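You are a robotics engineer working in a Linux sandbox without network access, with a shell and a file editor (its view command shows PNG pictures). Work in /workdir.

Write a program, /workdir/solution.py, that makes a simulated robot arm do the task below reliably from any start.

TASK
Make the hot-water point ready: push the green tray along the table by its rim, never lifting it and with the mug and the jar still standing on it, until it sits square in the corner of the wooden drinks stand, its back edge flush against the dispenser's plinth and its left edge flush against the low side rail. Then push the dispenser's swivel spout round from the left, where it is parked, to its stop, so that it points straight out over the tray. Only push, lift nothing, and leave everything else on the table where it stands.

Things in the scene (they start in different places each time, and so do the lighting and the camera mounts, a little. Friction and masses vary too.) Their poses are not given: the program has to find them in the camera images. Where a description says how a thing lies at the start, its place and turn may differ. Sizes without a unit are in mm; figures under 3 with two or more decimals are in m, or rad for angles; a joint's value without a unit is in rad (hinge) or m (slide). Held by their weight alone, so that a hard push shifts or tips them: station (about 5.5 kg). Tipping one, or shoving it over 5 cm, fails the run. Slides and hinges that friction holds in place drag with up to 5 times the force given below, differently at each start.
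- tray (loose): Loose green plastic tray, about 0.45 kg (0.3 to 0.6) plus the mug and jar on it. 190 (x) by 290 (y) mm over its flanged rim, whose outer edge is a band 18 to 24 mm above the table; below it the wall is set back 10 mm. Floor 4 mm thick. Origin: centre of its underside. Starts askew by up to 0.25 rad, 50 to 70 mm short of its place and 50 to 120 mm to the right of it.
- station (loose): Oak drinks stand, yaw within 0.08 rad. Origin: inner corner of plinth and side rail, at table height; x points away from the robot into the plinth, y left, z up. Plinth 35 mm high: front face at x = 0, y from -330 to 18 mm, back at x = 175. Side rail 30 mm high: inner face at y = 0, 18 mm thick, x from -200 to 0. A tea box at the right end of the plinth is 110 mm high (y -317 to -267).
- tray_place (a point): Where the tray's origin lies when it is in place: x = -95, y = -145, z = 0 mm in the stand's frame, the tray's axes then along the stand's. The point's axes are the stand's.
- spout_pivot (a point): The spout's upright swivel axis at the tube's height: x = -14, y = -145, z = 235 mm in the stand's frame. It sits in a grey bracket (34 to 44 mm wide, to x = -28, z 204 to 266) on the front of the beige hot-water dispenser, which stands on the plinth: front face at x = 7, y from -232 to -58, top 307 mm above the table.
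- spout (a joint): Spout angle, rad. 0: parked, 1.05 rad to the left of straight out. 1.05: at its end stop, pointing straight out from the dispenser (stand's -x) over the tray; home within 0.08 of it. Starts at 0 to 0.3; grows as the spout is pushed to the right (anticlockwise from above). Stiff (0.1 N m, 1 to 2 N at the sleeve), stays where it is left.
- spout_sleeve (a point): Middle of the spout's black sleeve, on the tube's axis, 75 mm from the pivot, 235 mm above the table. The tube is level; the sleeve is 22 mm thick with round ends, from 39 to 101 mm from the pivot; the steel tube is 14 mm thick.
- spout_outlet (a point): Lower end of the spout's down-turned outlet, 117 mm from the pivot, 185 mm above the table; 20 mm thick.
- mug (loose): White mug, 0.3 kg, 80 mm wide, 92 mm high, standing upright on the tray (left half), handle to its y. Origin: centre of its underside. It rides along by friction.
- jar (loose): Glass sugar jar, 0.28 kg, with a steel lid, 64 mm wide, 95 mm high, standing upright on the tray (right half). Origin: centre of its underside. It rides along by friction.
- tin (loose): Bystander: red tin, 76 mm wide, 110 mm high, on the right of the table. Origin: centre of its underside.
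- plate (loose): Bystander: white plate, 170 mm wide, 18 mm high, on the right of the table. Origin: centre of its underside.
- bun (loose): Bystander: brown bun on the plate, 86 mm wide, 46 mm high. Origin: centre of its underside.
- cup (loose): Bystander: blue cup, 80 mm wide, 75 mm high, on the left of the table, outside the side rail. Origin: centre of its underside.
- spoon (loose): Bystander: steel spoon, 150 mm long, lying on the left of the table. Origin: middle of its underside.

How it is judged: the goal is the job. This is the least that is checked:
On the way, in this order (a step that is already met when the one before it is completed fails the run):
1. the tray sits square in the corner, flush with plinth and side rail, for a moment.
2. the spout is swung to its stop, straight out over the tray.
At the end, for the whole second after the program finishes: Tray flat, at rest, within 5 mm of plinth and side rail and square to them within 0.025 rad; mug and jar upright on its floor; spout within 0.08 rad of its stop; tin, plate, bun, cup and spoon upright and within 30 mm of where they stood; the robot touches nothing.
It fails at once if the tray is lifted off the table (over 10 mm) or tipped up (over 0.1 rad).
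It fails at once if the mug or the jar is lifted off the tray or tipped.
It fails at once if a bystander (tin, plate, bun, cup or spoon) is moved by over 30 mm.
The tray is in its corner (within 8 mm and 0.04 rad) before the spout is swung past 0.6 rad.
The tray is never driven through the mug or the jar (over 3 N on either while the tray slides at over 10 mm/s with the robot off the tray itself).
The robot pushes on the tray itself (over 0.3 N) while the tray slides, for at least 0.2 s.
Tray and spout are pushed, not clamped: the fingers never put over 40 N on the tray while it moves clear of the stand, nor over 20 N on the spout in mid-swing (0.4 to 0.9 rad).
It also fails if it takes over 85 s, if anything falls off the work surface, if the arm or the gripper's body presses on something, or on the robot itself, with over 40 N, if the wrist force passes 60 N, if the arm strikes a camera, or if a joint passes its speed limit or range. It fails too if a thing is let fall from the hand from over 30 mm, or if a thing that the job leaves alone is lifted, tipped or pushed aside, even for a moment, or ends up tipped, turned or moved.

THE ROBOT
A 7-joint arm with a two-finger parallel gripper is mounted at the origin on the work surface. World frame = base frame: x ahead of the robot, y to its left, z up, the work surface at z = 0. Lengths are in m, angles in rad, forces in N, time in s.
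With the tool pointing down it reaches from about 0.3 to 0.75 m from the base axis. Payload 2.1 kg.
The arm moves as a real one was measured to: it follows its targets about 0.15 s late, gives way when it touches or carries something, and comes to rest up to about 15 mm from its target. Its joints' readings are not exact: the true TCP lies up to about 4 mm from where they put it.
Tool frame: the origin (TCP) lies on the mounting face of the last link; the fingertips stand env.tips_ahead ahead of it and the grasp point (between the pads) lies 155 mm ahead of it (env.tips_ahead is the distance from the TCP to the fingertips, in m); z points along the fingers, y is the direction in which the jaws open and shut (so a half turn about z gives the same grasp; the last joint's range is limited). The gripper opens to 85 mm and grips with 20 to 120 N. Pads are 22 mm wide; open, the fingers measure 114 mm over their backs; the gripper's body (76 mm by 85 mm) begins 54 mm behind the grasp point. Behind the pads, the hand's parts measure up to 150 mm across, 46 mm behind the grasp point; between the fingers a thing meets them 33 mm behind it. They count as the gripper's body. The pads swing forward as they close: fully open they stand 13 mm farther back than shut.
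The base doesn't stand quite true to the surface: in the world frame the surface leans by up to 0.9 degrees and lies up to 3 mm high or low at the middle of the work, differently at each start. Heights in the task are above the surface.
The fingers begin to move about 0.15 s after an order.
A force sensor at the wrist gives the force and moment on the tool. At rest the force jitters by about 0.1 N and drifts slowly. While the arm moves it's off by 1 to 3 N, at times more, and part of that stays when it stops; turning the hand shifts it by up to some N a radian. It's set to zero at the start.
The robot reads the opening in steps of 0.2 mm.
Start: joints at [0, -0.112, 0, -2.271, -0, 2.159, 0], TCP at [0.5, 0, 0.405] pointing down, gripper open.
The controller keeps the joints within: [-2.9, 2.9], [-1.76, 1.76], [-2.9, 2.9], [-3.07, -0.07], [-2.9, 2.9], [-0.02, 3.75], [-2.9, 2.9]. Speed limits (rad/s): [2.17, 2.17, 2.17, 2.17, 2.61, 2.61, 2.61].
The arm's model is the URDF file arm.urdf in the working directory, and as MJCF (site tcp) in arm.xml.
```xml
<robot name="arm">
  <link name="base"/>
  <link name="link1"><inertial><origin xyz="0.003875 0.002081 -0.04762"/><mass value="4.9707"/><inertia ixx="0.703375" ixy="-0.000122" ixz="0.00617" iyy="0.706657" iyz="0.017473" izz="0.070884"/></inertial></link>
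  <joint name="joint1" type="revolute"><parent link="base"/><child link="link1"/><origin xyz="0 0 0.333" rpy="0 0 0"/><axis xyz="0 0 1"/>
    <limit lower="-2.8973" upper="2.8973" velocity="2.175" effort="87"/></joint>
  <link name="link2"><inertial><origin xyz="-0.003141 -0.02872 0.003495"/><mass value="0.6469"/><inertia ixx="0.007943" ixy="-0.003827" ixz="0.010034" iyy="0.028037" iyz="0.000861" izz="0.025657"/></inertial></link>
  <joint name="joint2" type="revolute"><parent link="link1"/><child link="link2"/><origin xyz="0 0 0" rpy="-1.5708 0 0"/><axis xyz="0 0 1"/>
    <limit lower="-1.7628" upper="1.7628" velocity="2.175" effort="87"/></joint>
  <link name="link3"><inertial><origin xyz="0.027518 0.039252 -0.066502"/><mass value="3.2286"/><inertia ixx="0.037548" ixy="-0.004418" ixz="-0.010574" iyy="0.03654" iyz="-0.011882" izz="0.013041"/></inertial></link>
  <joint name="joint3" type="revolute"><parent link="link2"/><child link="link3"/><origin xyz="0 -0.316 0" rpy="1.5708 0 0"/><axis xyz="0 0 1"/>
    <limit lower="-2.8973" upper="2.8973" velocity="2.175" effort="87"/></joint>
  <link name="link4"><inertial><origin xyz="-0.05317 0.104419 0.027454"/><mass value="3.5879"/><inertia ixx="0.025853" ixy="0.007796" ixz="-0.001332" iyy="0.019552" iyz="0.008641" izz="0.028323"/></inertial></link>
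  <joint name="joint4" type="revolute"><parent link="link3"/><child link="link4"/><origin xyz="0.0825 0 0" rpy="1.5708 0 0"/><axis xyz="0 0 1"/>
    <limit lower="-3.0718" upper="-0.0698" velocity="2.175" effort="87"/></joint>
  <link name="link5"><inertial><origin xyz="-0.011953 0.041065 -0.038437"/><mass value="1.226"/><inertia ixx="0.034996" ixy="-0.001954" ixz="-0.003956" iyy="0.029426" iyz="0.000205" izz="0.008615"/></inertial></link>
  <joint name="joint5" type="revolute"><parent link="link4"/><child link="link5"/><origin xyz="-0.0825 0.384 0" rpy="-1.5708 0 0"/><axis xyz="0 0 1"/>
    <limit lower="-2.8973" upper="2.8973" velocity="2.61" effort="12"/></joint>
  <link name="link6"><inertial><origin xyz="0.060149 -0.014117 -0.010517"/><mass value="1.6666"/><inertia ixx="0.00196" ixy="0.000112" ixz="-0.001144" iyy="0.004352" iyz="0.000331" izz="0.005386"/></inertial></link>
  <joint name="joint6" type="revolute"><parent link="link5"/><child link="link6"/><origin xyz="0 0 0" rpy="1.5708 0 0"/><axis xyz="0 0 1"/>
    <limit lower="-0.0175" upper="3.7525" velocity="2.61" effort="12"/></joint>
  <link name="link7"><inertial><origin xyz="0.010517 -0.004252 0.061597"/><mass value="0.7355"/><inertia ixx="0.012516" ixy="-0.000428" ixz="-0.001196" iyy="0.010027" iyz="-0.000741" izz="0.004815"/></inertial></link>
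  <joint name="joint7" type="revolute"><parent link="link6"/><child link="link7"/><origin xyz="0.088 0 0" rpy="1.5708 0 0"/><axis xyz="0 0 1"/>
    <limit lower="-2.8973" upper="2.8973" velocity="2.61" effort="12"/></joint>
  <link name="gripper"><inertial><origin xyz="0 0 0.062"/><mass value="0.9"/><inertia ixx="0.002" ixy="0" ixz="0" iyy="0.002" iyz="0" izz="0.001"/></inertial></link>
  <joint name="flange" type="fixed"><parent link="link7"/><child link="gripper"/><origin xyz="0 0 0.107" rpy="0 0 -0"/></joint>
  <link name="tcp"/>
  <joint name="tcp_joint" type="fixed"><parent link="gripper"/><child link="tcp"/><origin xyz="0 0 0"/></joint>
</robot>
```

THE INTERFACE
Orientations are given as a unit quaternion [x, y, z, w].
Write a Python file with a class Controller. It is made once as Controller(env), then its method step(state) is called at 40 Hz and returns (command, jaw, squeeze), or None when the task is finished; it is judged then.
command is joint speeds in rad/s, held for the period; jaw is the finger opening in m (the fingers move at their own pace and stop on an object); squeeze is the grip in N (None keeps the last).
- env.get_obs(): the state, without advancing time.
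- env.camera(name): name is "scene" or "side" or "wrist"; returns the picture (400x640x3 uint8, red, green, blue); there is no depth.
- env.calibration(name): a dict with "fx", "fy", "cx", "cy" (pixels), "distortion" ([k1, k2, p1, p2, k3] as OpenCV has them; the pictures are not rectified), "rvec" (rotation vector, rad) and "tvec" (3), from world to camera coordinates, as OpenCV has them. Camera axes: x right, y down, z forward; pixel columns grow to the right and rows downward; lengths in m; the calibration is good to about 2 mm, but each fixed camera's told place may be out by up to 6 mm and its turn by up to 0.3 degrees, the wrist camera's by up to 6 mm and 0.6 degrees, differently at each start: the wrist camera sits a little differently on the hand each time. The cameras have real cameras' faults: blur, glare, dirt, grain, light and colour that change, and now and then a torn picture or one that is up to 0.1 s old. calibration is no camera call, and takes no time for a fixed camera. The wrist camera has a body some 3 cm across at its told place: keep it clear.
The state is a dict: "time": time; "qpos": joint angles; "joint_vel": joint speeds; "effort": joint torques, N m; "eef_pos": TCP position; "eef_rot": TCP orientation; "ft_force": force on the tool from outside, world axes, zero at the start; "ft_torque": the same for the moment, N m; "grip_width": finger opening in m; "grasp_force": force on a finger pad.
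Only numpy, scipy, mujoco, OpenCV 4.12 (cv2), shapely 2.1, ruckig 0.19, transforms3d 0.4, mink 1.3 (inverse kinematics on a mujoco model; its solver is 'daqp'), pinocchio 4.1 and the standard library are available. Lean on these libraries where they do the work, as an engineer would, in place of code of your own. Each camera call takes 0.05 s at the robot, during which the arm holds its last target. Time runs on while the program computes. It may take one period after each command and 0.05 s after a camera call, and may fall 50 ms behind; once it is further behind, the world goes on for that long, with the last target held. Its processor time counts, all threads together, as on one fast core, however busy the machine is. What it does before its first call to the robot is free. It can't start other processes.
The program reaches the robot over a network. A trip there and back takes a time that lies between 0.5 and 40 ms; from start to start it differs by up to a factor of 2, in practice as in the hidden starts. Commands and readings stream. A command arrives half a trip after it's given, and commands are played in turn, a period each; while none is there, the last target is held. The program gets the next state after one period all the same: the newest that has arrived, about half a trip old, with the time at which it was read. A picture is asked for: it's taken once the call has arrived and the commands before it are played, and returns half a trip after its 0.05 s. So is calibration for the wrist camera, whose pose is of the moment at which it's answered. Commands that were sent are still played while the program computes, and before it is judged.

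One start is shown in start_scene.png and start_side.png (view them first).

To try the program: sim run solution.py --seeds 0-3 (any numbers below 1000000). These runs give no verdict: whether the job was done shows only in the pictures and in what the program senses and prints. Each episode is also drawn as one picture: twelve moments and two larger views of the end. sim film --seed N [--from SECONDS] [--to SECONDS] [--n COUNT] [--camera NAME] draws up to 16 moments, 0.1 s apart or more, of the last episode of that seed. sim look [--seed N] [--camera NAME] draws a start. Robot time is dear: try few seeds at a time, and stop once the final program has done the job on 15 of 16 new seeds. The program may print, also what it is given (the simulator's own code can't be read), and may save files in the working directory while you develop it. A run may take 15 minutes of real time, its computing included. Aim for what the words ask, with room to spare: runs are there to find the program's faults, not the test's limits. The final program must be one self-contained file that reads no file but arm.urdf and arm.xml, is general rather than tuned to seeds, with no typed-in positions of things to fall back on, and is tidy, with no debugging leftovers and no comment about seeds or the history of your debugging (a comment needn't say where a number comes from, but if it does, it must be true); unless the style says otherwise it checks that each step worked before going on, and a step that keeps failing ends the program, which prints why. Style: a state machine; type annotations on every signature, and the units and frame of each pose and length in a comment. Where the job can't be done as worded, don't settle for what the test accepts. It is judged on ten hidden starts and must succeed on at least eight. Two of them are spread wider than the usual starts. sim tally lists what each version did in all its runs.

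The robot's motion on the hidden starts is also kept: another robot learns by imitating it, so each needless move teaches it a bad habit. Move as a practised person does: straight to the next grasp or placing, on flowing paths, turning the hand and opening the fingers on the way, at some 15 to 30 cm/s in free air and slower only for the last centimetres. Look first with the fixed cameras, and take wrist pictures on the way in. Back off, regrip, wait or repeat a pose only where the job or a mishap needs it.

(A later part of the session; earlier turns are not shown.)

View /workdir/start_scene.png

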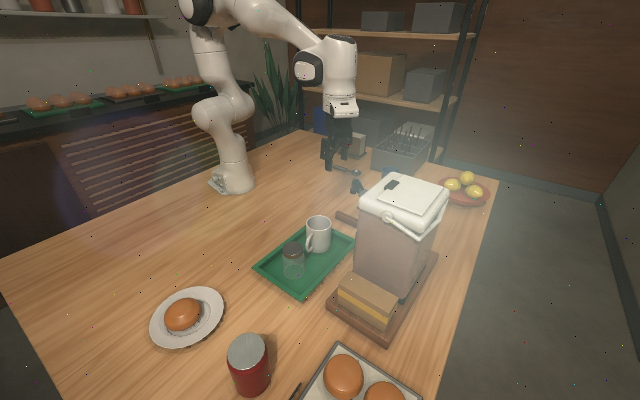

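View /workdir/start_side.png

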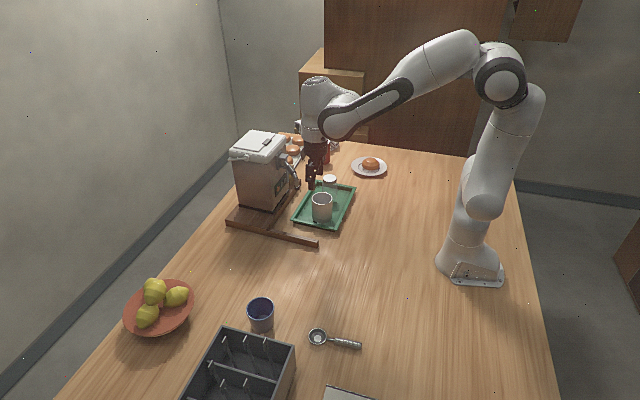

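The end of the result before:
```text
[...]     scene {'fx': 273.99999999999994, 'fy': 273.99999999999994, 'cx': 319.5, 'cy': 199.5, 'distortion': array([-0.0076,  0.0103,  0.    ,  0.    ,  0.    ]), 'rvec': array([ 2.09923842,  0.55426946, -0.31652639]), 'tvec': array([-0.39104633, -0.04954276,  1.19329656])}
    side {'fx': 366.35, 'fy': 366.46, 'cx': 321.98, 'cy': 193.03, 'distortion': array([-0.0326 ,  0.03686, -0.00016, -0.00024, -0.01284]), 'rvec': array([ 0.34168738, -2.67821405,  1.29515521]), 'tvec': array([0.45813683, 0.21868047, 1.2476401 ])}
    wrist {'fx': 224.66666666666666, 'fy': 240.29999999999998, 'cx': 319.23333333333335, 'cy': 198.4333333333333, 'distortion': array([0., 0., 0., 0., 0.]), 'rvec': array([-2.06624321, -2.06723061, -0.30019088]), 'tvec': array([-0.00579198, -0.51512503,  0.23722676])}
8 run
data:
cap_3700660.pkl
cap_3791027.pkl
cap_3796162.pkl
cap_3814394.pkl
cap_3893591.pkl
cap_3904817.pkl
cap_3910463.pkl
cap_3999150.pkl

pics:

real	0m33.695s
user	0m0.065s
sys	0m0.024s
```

```bash
cd /workdir; i=0; for n in 3814394 3904817 3791027 3796162 3700660 3999150 3893591 3910463; do mv data/cap_$n.pkl data/s$i.pkl; i=$((i+1)); done
python -c "
import cv2,pickle,numpy as np
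D=[pickle.load(open(f'data/s{i}.pkl','rb')) for i in range(8)]
for n in ('scene','side','wrist'):
    ims=[d[n][0][:,:,::-1] for d in D]
    cv2.imwrite(f'/tmp/{n}.png',np.vstack([np.hstack(ims[i:i+2]) for i in (0,2,4,6)]))
    c=D[0][n+'_cal'];R=cv2.Rodrigues(c['rvec'])[0];print(n,-R.T@c['tvec'],R)
"
```

View /tmp/scene.png

View /tmp/side.png

View /tmp/wrist.png

```text
scene [ 0.86763456 -0.66734242  0.65079166] [[ 0.8459654   0.53321388  0.0050506 ]
 [ 0.31123497 -0.48605175 -0.81663118]
 [-0.43298423  0.69241365 -0.57713777]]
side [0.21118692 0.9376399  0.93618375] [[-0.95783515 -0.28697141  0.01411487]
 [-0.18186566  0.5675227  -0.80302109]
 [ 0.22243359 -0.77172884 -0.59578343]]
wrist [0.42640164 0.00596116 0.37391223] [[-4.90836981e-04  9.99999876e-01  8.77002689e-05]
 [ 9.58721769e-01  4.45638977e-04  2.84345512e-01]
 [ 2.84345437e-01  2.23647450e-04 -9.58721869e-01]]
```

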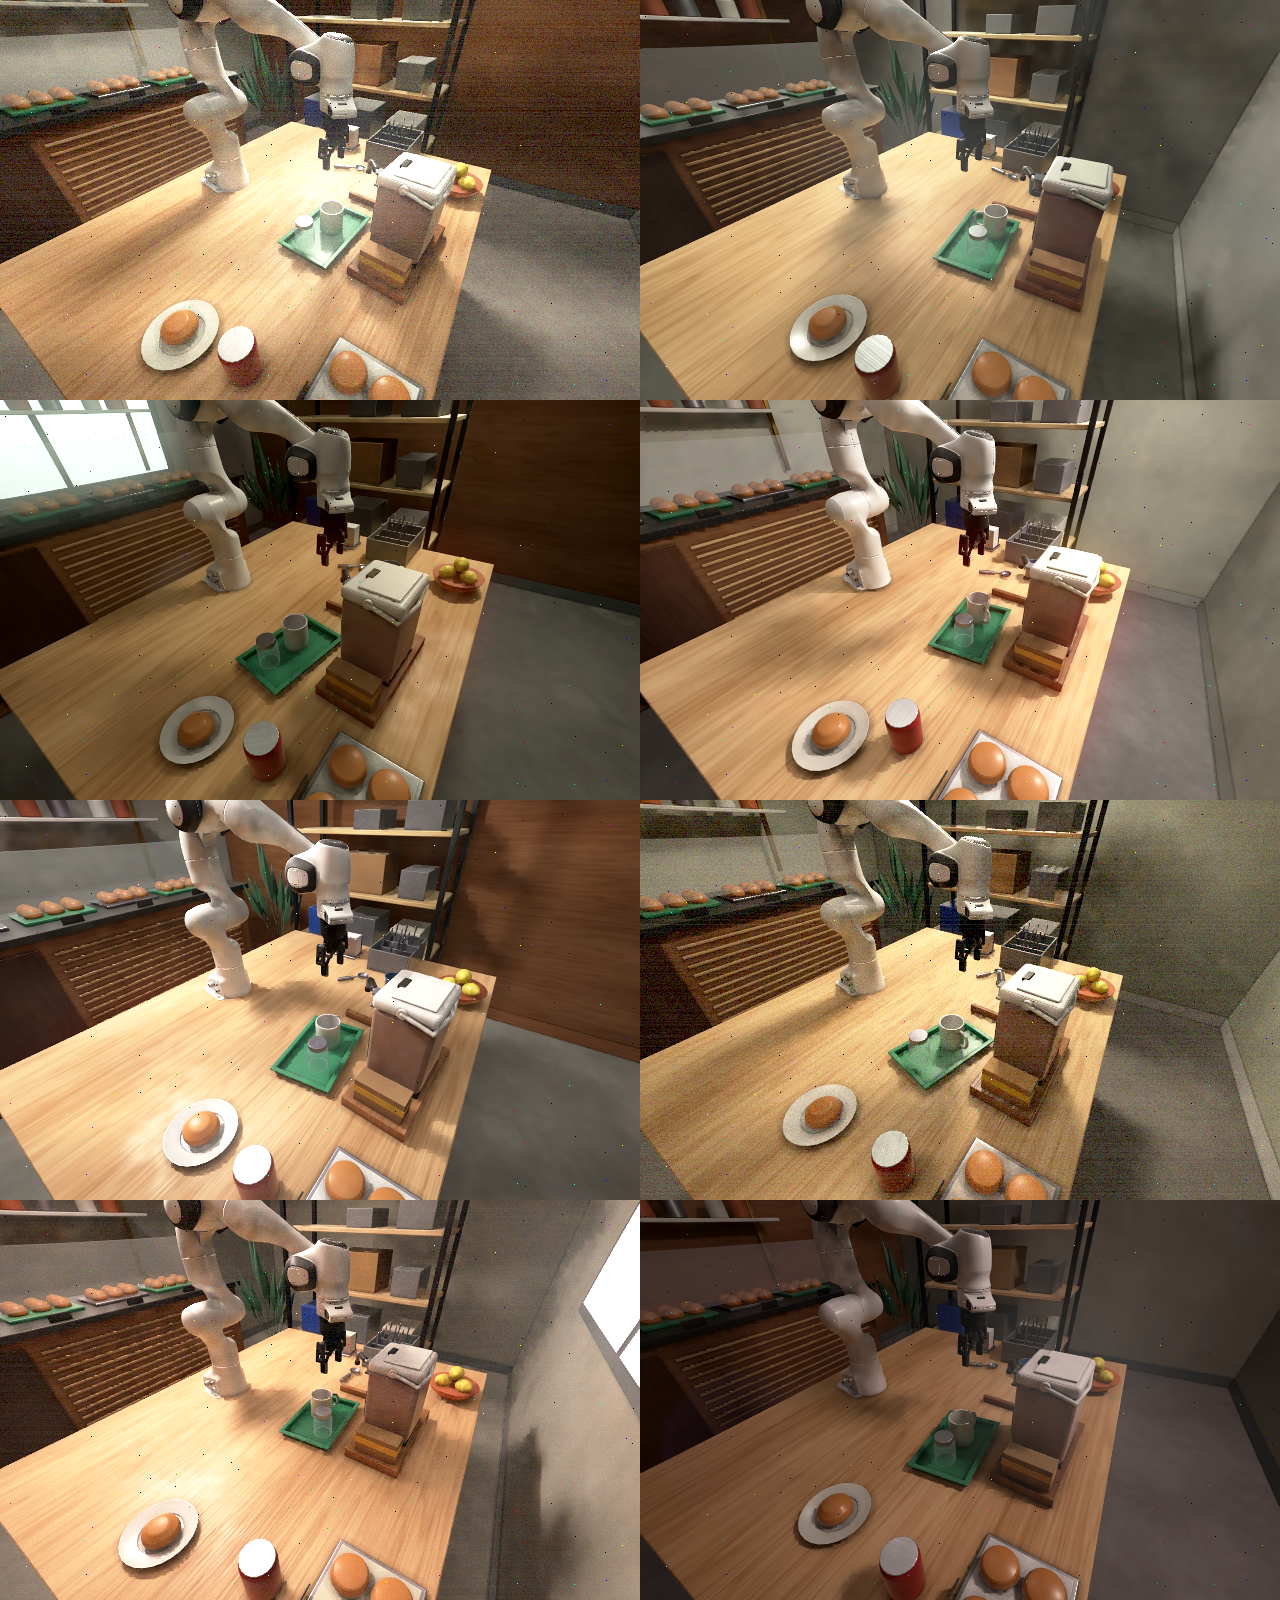

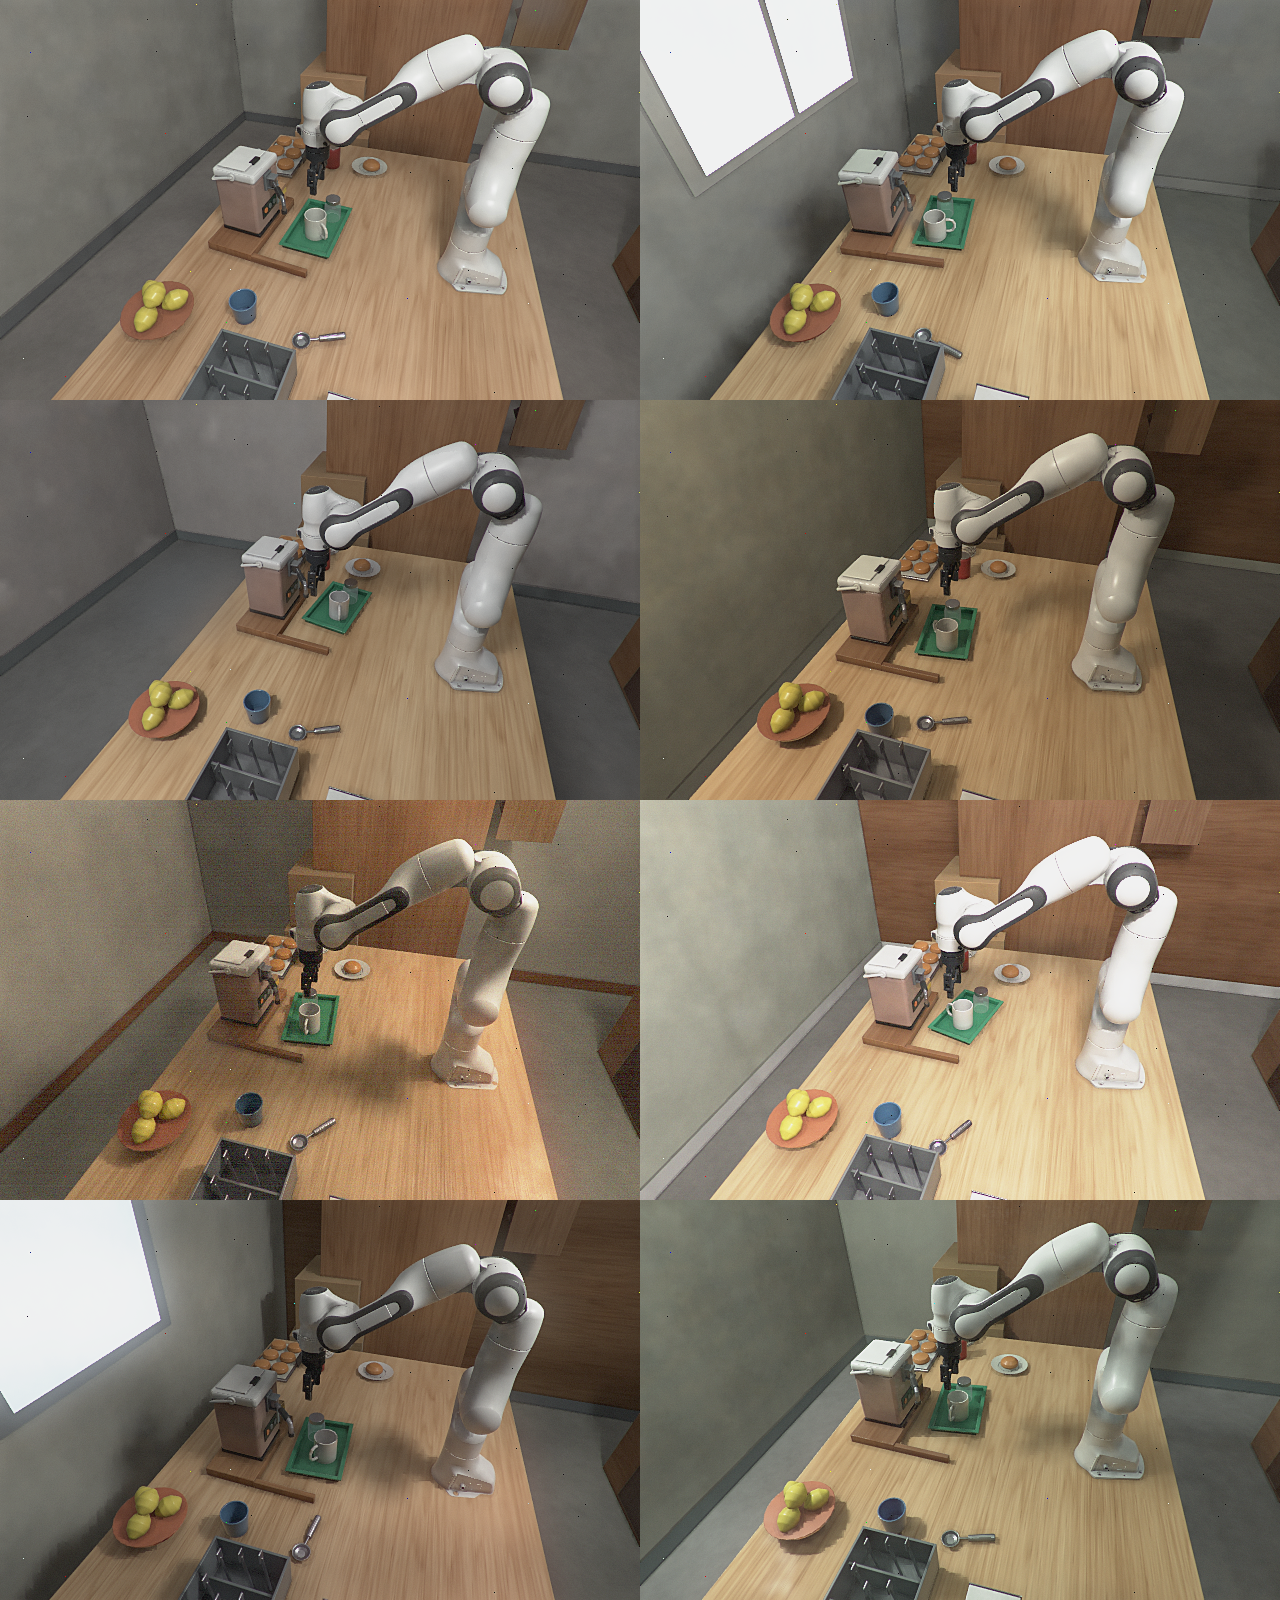

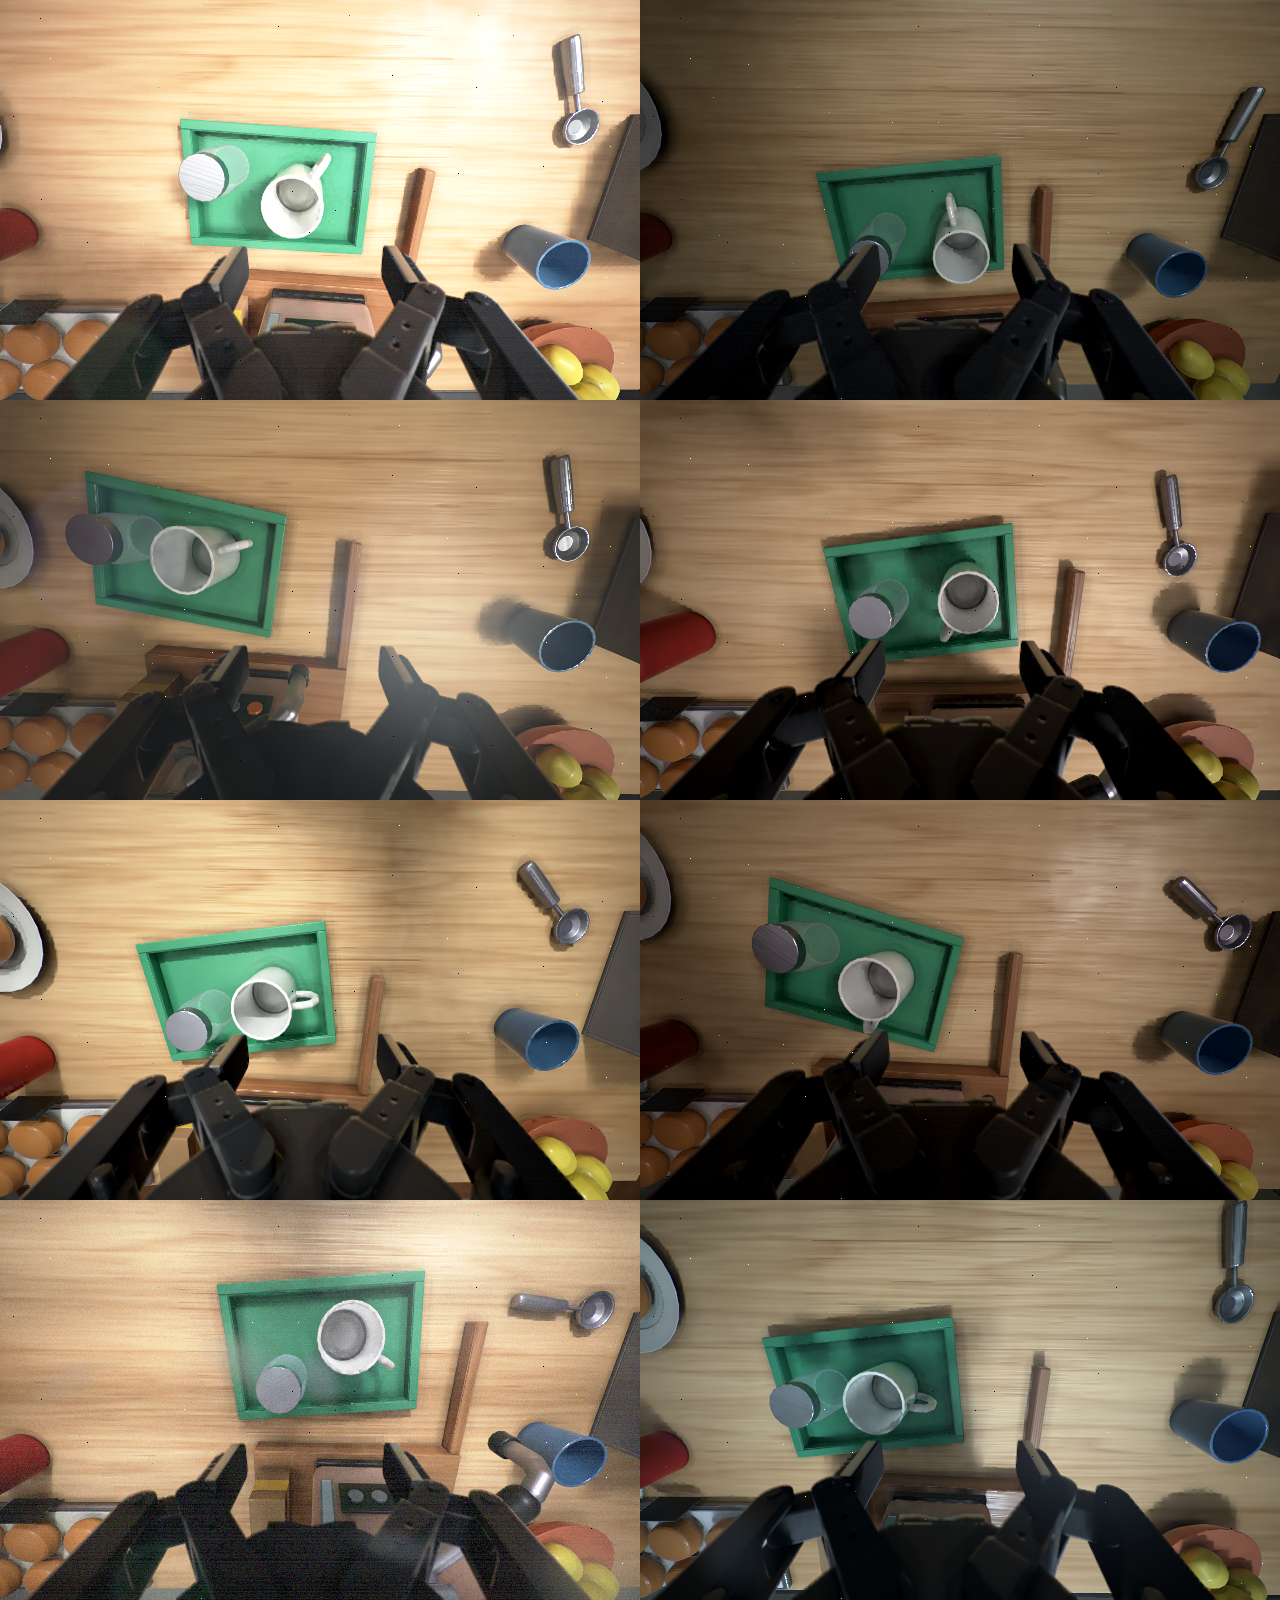

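```bash
cd /workdir; python -c "
import cv2,pickle,numpy as np
D=[pickle.load(open(f'data/s{i}.pkl','rb')) for i in range(8)]
rows=[]
for i in (0,2,4,7):
  for kind in (0,1):
    r=[]
    for n,b in (('scene',(230,170,470,330)),('side',(170,150,410,310)),('wrist',(60,40,540,360))):
        im=cv2.medianBlur(D[i][n][0],3)[b[1]:b[3],b[0]:b[2]].astype(np.float32)+8
        L=np.log(im)
        f=(L[...,0]-L[...,1]) if kind==0 else L[...,1]
        f=f-np.median(f)
        f=np.clip(128+f*(400 if kind==0 else 120),0,255).astype(np.uint8)
        r.append(cv2.resize(f,(480,320),interpolation=cv2.INTER_CUBIC))
    rows.append(np.hstack(r))
cv2.imwrite('/tmp/a.png',np.vstack(rows[:4]));cv2.imwrite('/tmp/b.png',np.vstack(rows[4:]))
"
```

View /tmp/a.png

View /tmp/b.png

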